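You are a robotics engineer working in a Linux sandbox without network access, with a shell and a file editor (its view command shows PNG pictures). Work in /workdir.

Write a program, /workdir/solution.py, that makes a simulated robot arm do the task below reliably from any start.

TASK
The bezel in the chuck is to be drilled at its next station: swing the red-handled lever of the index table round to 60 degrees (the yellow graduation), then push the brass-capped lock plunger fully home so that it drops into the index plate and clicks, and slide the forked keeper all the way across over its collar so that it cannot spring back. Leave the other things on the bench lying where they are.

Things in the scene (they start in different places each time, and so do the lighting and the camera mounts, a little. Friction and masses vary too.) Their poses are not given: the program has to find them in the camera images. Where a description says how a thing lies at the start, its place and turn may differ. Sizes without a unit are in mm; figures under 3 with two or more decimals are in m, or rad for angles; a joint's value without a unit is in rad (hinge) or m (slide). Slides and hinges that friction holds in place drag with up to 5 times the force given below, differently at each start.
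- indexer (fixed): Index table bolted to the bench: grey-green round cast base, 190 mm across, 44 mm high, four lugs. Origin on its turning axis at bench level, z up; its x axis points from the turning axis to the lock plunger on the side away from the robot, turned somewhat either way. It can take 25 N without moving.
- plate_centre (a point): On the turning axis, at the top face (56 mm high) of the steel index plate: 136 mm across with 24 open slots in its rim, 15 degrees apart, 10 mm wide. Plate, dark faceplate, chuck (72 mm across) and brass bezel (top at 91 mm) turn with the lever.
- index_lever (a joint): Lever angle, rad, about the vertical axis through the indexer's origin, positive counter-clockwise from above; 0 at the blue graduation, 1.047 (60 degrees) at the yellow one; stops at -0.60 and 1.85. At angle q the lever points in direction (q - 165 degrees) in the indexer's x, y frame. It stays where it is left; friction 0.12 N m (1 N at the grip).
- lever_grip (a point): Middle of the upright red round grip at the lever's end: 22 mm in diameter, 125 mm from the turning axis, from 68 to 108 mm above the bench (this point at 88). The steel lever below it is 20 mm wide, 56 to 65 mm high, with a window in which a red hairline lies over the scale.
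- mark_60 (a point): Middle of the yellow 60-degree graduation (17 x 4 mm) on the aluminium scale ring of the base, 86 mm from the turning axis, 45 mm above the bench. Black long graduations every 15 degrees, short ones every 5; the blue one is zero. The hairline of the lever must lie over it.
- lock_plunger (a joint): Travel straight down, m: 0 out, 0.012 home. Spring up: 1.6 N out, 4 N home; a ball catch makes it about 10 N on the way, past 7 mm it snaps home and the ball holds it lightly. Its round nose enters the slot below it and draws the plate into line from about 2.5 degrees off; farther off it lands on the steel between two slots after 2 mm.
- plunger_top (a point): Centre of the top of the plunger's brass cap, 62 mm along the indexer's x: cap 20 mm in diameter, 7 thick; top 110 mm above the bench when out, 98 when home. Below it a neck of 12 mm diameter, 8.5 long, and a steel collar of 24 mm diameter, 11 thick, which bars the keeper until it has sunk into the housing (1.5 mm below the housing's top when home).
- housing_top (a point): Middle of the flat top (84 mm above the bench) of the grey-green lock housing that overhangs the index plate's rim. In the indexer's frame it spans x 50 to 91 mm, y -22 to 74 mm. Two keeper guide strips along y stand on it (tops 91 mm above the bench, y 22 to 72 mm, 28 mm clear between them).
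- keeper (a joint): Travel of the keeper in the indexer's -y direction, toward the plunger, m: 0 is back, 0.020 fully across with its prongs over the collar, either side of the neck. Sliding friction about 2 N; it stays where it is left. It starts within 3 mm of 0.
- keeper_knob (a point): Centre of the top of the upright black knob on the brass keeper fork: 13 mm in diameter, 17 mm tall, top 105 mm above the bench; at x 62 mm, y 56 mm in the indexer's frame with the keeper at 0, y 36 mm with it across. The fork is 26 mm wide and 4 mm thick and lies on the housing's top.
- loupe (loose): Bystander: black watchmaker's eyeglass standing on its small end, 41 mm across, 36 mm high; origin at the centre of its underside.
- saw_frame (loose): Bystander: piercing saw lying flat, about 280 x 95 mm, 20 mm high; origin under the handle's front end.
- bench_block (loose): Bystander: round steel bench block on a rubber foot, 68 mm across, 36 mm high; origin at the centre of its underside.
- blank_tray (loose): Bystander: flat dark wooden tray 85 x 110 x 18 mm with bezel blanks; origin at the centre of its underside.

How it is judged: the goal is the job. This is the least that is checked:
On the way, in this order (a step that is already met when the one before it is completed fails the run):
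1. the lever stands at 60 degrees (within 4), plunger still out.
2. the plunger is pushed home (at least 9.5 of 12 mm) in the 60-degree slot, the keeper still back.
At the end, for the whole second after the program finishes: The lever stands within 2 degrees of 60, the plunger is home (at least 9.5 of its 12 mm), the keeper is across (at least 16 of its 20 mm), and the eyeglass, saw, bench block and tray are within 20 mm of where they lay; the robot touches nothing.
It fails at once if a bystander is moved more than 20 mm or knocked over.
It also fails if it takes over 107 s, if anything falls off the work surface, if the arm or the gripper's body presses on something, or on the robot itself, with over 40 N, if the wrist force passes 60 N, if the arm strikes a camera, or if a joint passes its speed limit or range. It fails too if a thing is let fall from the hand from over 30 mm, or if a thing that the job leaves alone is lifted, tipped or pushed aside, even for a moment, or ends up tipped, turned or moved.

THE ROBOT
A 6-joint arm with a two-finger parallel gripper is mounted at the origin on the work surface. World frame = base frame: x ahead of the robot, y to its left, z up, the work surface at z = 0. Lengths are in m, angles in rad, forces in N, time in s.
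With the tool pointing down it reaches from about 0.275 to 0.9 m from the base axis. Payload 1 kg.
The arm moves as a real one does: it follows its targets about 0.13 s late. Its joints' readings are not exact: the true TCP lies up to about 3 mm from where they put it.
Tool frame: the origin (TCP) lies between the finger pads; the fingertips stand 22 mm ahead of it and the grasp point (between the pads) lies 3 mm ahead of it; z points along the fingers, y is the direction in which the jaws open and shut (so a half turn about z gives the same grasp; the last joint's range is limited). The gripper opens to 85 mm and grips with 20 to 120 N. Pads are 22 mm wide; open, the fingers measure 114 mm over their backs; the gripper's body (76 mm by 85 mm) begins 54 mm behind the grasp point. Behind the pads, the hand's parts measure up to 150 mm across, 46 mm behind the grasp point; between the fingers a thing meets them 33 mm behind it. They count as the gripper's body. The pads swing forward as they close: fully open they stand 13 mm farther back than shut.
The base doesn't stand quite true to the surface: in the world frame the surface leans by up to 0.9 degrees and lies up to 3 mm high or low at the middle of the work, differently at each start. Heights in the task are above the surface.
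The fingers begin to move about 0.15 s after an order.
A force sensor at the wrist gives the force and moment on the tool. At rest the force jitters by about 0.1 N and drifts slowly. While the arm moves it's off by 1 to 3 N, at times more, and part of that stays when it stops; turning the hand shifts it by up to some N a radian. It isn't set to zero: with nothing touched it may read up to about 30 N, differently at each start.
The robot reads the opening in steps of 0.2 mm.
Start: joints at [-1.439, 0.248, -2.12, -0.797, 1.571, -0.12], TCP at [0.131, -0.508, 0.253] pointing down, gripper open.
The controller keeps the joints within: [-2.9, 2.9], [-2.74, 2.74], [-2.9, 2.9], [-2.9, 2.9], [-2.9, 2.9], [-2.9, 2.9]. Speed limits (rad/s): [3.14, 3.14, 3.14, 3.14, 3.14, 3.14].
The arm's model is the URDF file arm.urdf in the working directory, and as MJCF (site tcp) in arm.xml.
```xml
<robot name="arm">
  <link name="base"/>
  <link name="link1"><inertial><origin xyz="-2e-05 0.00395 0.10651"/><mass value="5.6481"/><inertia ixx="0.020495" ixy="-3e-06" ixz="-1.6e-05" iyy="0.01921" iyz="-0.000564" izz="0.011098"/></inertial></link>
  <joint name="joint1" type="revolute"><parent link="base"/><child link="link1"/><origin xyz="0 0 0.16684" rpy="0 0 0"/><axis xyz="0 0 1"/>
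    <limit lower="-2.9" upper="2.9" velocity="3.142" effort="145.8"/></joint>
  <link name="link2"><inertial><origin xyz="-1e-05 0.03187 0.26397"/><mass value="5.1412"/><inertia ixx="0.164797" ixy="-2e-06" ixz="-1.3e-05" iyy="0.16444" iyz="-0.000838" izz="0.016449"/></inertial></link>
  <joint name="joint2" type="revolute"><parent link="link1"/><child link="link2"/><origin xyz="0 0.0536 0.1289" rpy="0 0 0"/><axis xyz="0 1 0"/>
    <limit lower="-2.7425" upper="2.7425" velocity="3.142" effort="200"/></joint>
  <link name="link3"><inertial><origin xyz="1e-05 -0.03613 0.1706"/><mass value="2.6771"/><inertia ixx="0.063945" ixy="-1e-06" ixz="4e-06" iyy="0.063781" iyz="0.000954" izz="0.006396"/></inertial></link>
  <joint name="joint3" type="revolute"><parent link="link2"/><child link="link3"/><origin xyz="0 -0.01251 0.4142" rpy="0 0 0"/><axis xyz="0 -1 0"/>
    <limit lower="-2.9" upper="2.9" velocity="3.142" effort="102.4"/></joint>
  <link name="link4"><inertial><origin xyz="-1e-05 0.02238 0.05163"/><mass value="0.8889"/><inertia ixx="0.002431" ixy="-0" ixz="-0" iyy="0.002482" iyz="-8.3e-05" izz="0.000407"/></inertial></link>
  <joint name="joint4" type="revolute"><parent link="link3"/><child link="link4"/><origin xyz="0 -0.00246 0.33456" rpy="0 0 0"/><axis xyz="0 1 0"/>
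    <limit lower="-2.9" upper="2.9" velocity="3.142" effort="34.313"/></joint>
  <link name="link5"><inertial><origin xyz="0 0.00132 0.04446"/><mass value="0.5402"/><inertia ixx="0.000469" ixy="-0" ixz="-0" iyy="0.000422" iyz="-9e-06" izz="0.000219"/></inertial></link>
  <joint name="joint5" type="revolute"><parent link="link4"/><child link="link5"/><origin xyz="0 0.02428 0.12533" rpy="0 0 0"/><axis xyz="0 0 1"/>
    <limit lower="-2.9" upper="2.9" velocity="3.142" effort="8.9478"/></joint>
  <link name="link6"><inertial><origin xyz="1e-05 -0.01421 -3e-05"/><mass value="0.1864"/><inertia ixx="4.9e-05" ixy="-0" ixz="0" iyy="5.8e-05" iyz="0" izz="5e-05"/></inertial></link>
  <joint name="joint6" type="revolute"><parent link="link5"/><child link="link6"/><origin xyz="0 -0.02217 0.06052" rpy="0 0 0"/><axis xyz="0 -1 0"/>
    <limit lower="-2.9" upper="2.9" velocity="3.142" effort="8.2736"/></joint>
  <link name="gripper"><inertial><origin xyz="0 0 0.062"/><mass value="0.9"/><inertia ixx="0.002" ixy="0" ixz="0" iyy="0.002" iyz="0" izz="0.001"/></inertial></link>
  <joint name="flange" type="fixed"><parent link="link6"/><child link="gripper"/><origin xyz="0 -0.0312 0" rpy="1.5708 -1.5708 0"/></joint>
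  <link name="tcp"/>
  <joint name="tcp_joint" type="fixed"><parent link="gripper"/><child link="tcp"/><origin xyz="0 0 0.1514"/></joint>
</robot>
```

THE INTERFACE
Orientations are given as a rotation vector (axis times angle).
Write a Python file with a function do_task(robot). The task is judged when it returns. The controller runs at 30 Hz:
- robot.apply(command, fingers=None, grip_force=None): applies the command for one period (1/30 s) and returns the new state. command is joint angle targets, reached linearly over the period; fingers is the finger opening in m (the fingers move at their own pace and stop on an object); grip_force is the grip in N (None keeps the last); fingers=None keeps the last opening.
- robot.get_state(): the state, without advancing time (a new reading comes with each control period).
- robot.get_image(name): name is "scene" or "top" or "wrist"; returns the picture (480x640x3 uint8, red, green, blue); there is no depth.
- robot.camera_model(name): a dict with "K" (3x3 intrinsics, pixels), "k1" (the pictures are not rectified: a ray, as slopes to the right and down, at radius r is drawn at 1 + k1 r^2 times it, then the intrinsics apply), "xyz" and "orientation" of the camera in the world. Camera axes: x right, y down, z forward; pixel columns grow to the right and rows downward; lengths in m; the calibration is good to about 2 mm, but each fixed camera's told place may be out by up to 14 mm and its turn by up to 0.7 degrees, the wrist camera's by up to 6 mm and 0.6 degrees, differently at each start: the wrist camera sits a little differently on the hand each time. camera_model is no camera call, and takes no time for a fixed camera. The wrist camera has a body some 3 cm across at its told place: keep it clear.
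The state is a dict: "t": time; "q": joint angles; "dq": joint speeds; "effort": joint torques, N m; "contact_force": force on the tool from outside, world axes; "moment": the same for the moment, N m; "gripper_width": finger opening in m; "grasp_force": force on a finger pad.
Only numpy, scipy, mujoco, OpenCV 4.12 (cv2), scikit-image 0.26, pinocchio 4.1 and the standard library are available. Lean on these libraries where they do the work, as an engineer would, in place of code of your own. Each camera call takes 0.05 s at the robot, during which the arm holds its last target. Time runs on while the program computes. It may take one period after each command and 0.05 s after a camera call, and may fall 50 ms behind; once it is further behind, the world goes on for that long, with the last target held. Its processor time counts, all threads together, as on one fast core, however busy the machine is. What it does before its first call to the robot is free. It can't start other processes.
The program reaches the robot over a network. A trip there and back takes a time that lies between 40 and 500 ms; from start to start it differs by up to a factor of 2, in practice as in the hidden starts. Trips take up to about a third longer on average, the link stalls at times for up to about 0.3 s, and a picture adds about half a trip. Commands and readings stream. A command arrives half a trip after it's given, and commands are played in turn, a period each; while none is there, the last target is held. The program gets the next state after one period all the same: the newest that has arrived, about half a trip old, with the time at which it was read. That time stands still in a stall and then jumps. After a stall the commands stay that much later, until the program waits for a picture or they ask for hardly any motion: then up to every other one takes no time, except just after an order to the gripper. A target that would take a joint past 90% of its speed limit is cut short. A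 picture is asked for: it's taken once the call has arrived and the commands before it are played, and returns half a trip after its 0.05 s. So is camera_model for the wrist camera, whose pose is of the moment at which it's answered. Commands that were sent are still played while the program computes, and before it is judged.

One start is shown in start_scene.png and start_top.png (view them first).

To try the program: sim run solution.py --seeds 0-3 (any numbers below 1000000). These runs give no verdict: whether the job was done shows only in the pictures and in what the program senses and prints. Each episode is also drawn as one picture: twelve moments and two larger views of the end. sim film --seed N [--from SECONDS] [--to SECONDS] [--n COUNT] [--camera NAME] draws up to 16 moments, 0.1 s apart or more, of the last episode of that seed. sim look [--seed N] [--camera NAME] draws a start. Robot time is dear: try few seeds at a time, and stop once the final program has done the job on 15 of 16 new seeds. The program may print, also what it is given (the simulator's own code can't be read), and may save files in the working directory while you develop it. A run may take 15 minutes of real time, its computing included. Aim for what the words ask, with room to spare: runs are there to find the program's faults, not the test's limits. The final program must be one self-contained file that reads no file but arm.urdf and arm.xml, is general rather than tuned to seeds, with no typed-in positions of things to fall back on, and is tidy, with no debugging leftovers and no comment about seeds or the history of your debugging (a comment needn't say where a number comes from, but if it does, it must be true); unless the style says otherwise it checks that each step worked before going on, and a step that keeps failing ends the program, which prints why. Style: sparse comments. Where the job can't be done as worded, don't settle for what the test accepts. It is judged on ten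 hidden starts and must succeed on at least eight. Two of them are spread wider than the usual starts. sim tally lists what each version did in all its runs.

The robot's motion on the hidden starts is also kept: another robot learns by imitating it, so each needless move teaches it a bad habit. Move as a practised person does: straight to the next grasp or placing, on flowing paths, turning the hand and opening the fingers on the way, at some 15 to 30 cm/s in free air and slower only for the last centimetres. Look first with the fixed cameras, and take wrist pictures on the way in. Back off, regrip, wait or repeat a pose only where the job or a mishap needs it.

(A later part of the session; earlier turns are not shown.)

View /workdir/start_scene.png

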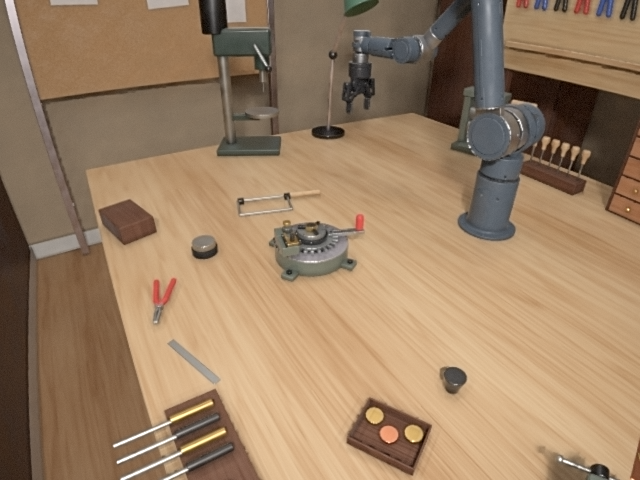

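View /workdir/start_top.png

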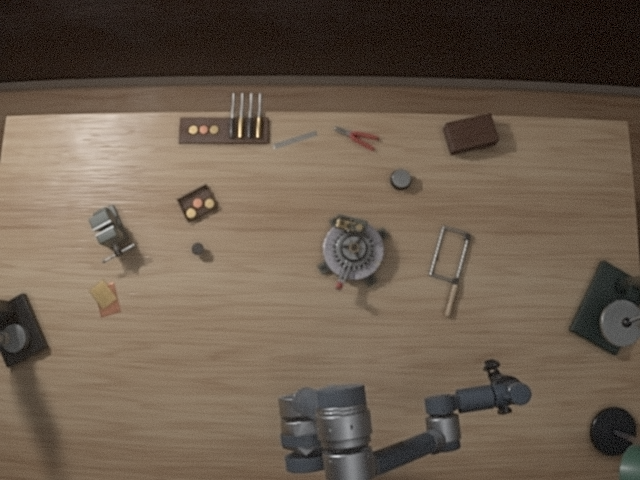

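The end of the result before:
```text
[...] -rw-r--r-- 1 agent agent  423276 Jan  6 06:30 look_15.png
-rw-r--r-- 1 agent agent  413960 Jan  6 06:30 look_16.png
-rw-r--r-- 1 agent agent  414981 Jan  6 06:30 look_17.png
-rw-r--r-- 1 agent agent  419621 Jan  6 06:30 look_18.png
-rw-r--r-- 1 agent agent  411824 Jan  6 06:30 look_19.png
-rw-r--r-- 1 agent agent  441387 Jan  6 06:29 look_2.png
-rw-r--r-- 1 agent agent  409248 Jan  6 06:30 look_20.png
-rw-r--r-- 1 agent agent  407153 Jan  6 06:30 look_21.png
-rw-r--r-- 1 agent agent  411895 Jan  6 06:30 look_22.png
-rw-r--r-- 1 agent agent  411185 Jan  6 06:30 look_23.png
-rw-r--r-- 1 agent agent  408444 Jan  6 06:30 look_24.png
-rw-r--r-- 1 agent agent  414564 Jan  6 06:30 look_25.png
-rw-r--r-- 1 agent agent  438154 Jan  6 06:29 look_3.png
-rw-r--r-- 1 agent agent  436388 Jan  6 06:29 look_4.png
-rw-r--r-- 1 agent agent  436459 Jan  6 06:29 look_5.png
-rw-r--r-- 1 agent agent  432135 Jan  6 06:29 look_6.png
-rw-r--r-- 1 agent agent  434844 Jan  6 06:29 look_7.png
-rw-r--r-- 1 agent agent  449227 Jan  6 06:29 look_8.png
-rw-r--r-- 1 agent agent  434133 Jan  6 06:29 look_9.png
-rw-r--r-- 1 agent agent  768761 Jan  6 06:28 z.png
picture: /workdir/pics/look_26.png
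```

```bash
cd /workdir; for s in $(seq 2 13); do cp pics/look_$((s+12)).png data/scene_$s.png; done; python -c "
import cv2,numpy as np
for n in ('scene',):
  I=[cv2.imread(f'data/{n}_{s}.png') for s in range(2,14)]
  cv2.imwrite(f'pics/all_{n}.png',np.vstack([np.hstack(I[i:i+3]) for i in (0,3,6,9)]))
import pickle,mujoco
from scipy.spatial.transform import Rotation as Ro
m=mujoco.MjModel.from_xml_path('arm.xml');d=mujoco.MjData(m)
for k in (0,1):
  D=pickle.load(open(f'data/start_{k}.pkl','rb'));d.qpos[:]=D['s']['q'];mujoco.mj_kinematics(m,d)
  p=d.site_xpos[0];R=d.site_xmat[0].reshape(3,3);c=D['wrist'][1]
  print(p,R.round(3));print(R.T@(c['xyz']-p));print((R.T@Ro.from_rotvec(c['orientation']).as_matrix()).round(3))
"
```

View /workdir/pics/all_scene.png

```text
[ 0.13016076 -0.50394326  0.24638606] [[ 0.249 -0.968 -0.002]
 [-0.968 -0.249  0.018]
 [-0.018 -0.002 -1.   ]]
[ 0.06984482  0.02474309 -0.12134645]
[[-0.    -0.96  -0.281]
 [ 1.    -0.    -0.002]
 [ 0.002 -0.281  0.96 ]]
[ 0.13025501 -0.50421063  0.24932948] [[ 0.249 -0.968 -0.002]
 [-0.968 -0.249  0.013]
 [-0.013 -0.002 -1.   ]]
[ 0.06986009  0.02472454 -0.12140883]
[[-0.    -0.96  -0.281]
 [ 1.    -0.    -0.002]
 [ 0.002 -0.281  0.96 ]]
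```

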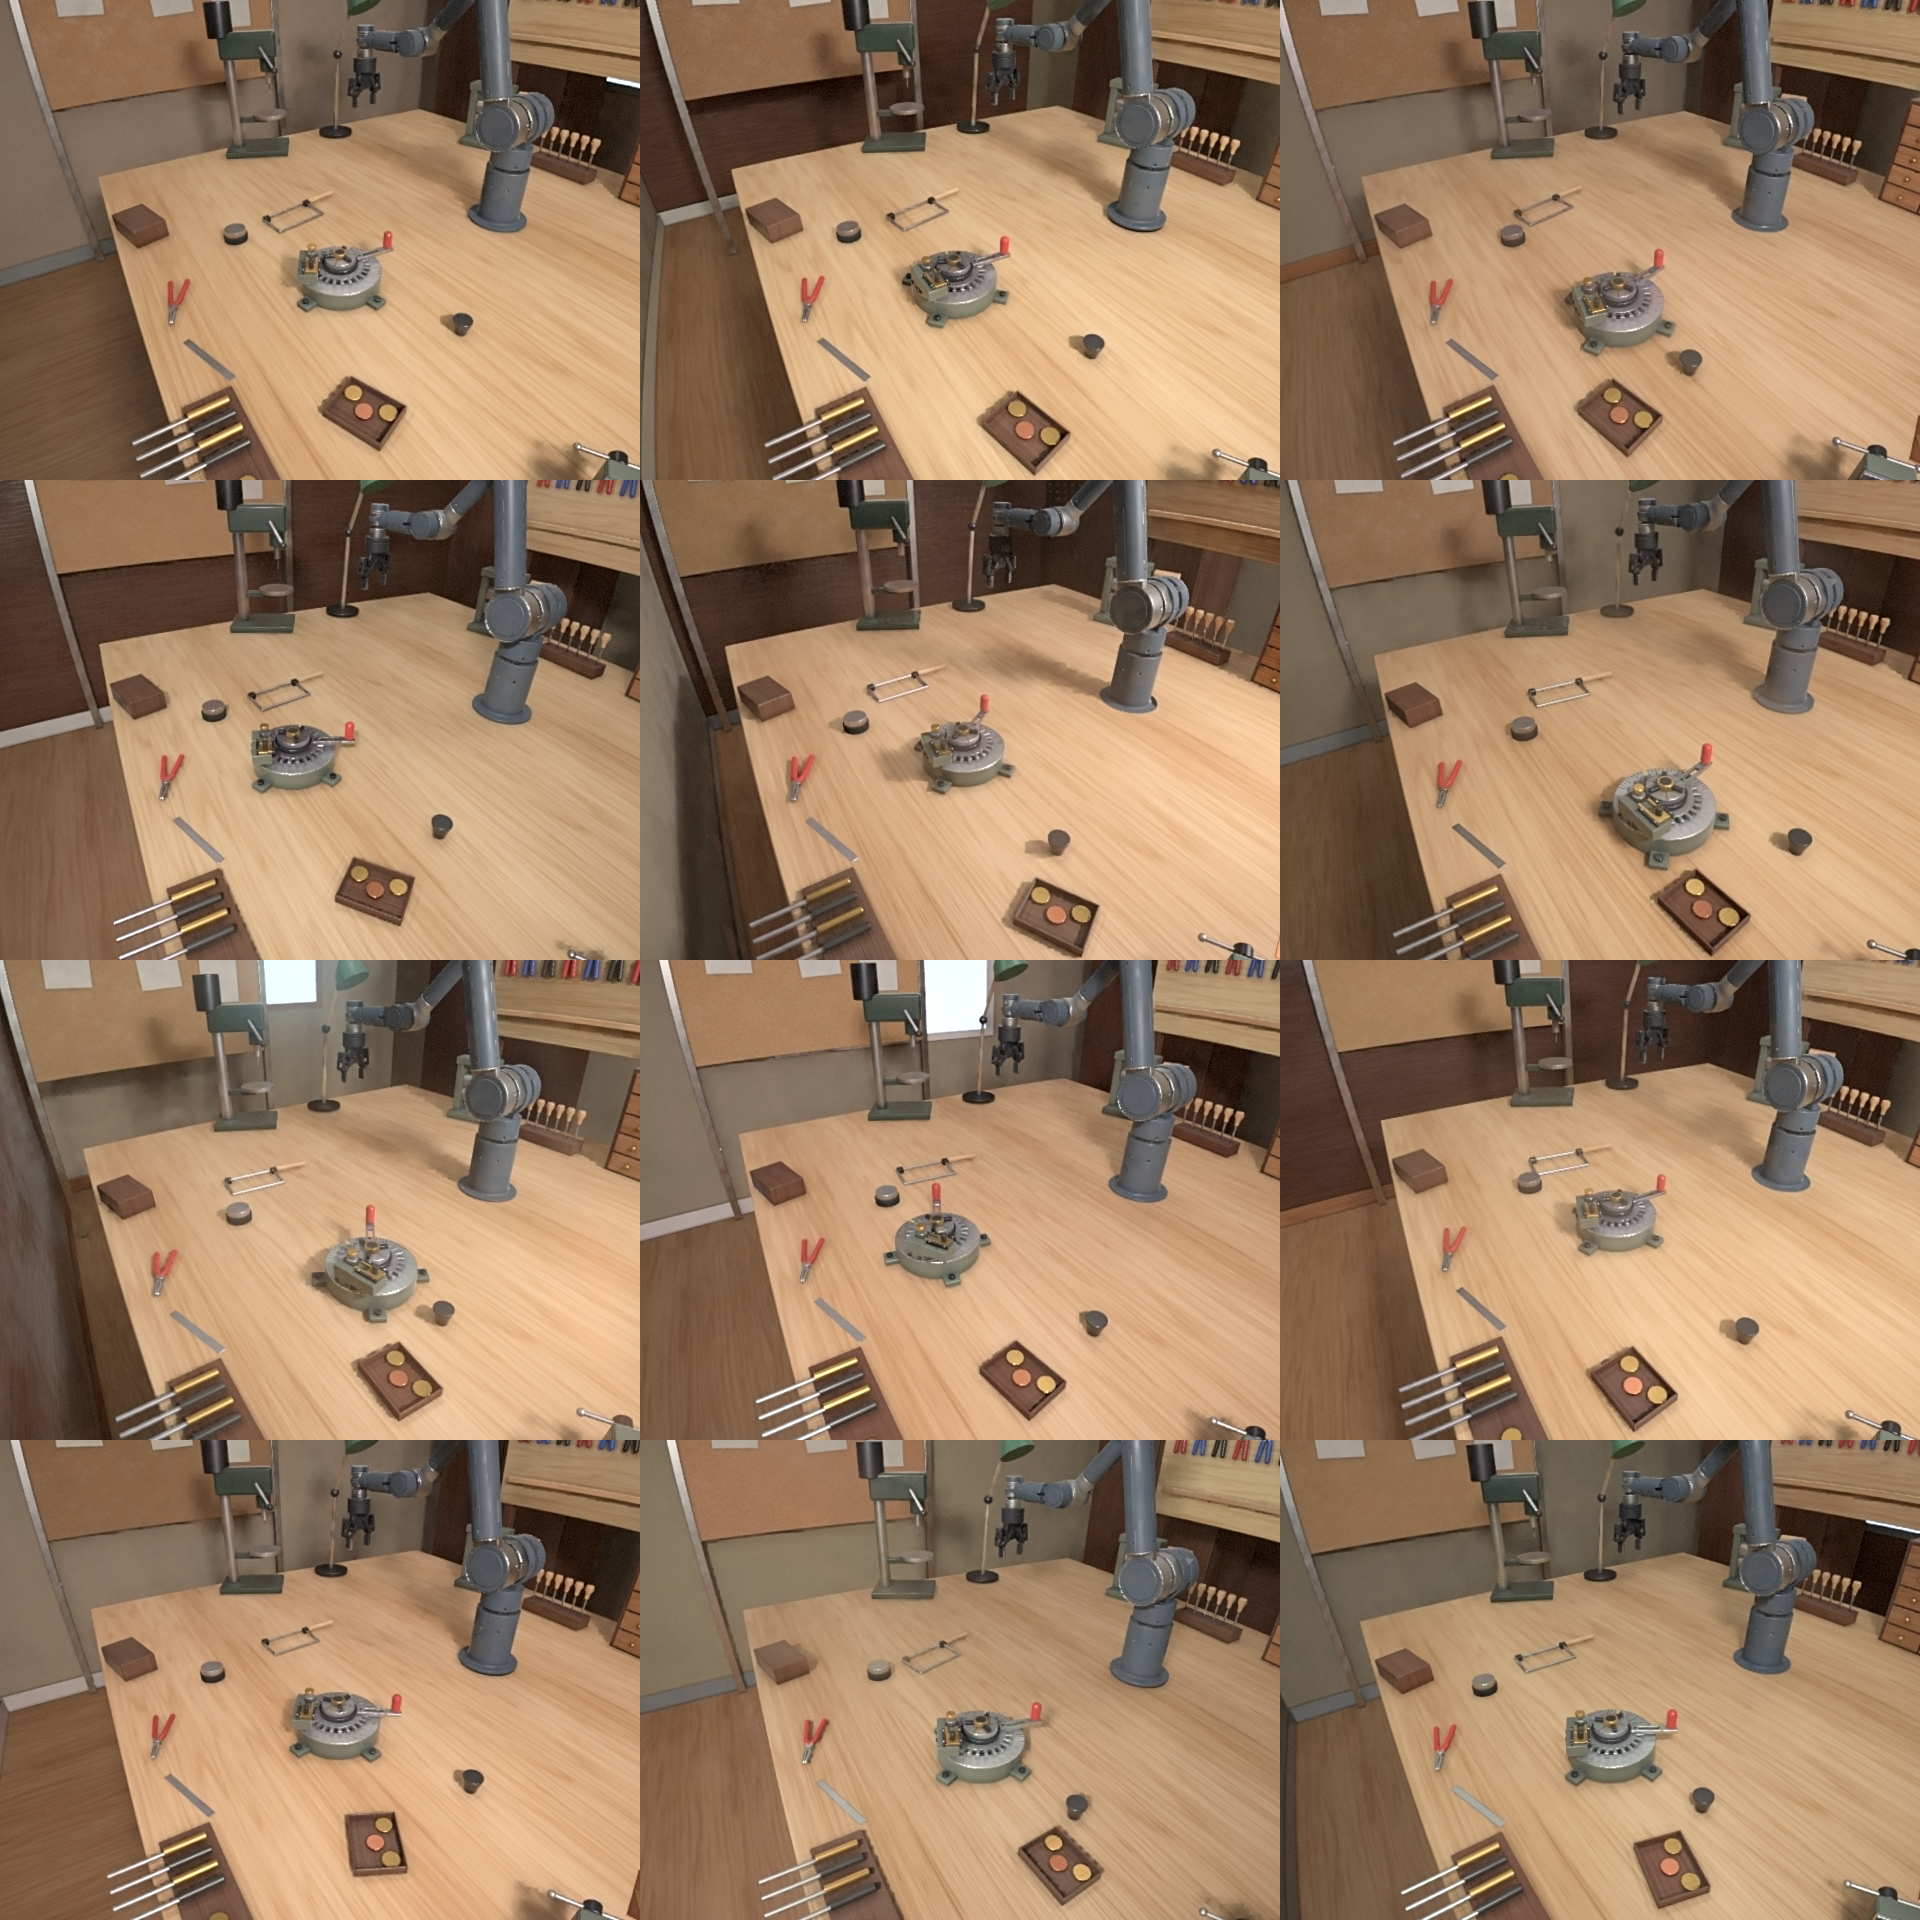

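```bash
cd /workdir; cat > dev/base.py <<'E'
import cv2, mujoco, numpy as np
from scipy.spatial.transform import Rotation
DT=1/30
class Camera:
    def __init__(s,model,pos=None,rot=None):
        s.K=np.asarray(model['K']);s.k1=model['k1']
        s.pos=np.asarray(model['xyz']) if pos is None else pos
        s.rot=Rotation.from_rotvec(model['orientation']).as_matrix() if rot is None else rot
    def project(s,P):
        c=(P-s.pos)@s.rot; x=c[...,:2]/c[...,2:]
        x=x*(1+s.k1*(x**2).sum(-1,keepdims=True))
        return x*np.diag(s.K)[:2]+s.K[:2,2]
def sample(img,uv):
    uv=uv.astype(np.float32)
    return cv2.remap(img,uv[...,0],uv[...,1],cv2.INTER_LINEAR,borderMode=cv2.BORDER_REPLICATE)
def coarse(img,cam):
    step=0.003
    X,Y=np.meshgrid(np.arange(0.15,1.0,step),np.arange(-0.6,0.6,step),indexing='ij')
    f=cv2.GaussianBlur(img.astype(np.float32),(0,0),0.8)+8
    warm=np.log(f[...,0]/f[...,2]); red=np.log(f[...,0]*f[...,2]**.5/f[...,1]**1.5)
    w=sample(warm,cam.project(np.dstack([X,Y,0*X+0.045])))
    r=np.hypot(*np.mgrid[-40:41,-40:41])*step
    inner=(r<0.095)&(r>0.06);outer=(r>0.098)&(r<0.118)
    sc=cv2.filter2D(w,-1,(outer/outer.sum()-inner/inner.sum()).astype(np.float32))
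    i=np.unravel_index(sc.argmax(),sc.shape);c=np.array([X[i],Y[i]])
    a=np.radians(np.arange(360.))
    P=np.c_[c[0]+.125*np.cos(a),c[1]+.125*np.sin(a),0*a+.1]
    v=sample(red,cam.project(P[None]))[0]
    s2=sc.copy();s2[np.hypot(X-c[0],Y-c[1])<.12]=0
    return c,a[v.argmax()],sc.max(),s2.max(),v.max()-np.median(v),np.sort(v)[-30]-np.median(v)
m=mujoco.MjModel.from_xml_path('arm.xml');d=mujoco.MjData(m)
def fk(q):
    d.qpos[:]=q;mujoco.mj_kinematics(m,d);return d.site_xpos[0].copy(),d.site_xmat[0].reshape(3,3).copy()
def down(y): 
    c,s=np.cos(y),np.sin(y);return np.array([[c,s,0],[s,-c,0],[0,0,-1.]])
def ik(p,R,q):
    q=np.array(q);J=np.zeros((6,6))
    for _ in range(20):
        a,B=fk(q);e=np.r_[p-a,Rotation.from_matrix(R@B.T).as_rotvec()]
        if abs(e).max()<1e-6:break
        mujoco.mj_comPos(m,d);mujoco.mj_jacSite(m,d,J[:3],J[3:],0);q+=np.linalg.solve(J,e)
    return q
E
cat > dev/t0.py <<'E'
import sys;sys.path.insert(0,'dev')
from base import *
import pickle
D=pickle.load(open('data/start_0.pkl','rb'));cam=Camera(D['top'][1])
for s in range(2,14):
    print(s,np.round(np.hstack(coarse(cv2.imread(f'data/top_{s}.png')[...,::-1],cam)),3))
E
python dev/t0.py
cat dev/base.py > dev/p1.py; cat >> dev/p1.py <<'E'
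import pickle,os
def do_task(robot):
    s=robot.get_state();q=s['q'].copy();log=[];pics=[]
    img=robot.get_image('top');cm=robot.camera_model('top');c,a,*r=coarse(img,Camera(cm));print(c,a,r)
    p,R=fk(q);pose=np.r_[p,np.arctan2(R[1,0],R[0,0])]
    def go(t,T,fing=None):
        nonlocal q,pose
        n=int(T/DT)
        for i in range(1,n+1):
            u=i/n;x=pose+(t-pose)*u**3*(10-15*u+6*u*u);q=ik(x[:3],down(x[3]),q);log.append((q,robot.apply(q,fingers=fing)))
        pose=t
        for i in range(12):log.append((q,robot.apply(q)))
        im=robot.get_image('wrist');st=robot.apply(q);log.append((q,st))
        pics.append((im,st,q))
    yaw=(a)%(2*np.pi)-np.pi;u=np.array([np.cos(a),np.sin(a)])
    go(np.r_[c+u*.06,.23,yaw],3.2)
    go(np.r_[c+u*.10,.17,yaw],1)
    go(np.r_[c,.17,yaw+.8],1.2,0.04)
    go(np.r_[c-u*.05,.16,1.2],1.2,0.0)
    wm=robot.camera_model('wrist')
    pickle.dump(dict(top=(img,cm),pics=pics,log=log,wm=wm,c=c,a=a),open(f'data/hover_{len([f for f in os.listdir("data") if "hover" in f])}.pkl','wb'))
E
sim run dev/p1.py --seeds 2-3
python -c "
import pickle,cv2,numpy as np
for k in (0,1):
  D=pickle.load(open(f'data/hover_{k}.pkl','rb'));I=[p[0][...,::-1] for p in D['pics']]
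  cv2.imwrite(f'pics/h{k}.png',cv2.resize(np.vstack([np.hstack(I[:2]),np.hstack(I[2:])]),None,fx=1.5,fy=1.5,interpolation=cv2.INTER_CUBIC))"
```

View /workdir/pics/h0.png

View /workdir/pics/h1.png

```text
2 [0.552 0.033 3.002 0.223 0.054 0.319 0.009]
3 [ 0.627 -0.006  2.985  0.233  0.061  0.385  0.02 ]
4 [0.582 0.12  3.299 0.239 0.058 0.378 0.015]
5 [ 0.633 -0.033  2.688  0.225  0.07   0.319  0.018]
6 [0.549 0.018 3.718 0.192 0.051 0.341 0.012]
7 [0.576 0.186 3.316 0.246 0.063 0.41  0.023]
8 [0.543 0.159 4.067 0.224 0.086 0.423 0.009]
9 [ 0.63  -0.009  4.259  0.203  0.068  0.311  0.013]
10 [ 5.550e-01 -3.000e-03  3.072e+00  2.210e-01  6.600e-02  3.040e-01
  1.500e-02]
11 [0.54  0.054 2.513 0.234 0.054 0.267 0.011]
12 [0.582 0.099 2.897 0.2   0.057 0.28  0.009]
13 [0.603 0.099 2.566 0.202 0.054 0.312 0.012]
seed 2: ran (12.82 s)
  peaks (forces smoothed over 0.04 s; joint_speed as a share of its limit): {'wrist_N': 0.9, 'joint_speed': 0.38}
  printed:
    [0.573 0.009] 3.07177948351002 [np.float32(0.22099042), np.float32(0.054778147), np.float32(0.35015476), np.float32(0.010580227)]
seed 3: ran (14.19 s)
  peaks (forces smoothed over 0.04 s; joint_speed as a share of its limit): {'wrist_N': 0.9, 'joint_speed': 0.38}
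  printed:
    [ 0.615 -0.018] 3.01941960595019 [np.float32(0.23325612), np.float32(0.063143894), np.float32(0.37795848), np.float32(0.020001374)]
seed 2 drawn, picture: /workdir/pics/film_4_2.png
seed 3 drawn, picture: /workdir/pics/film_4_3.png
2 run
```

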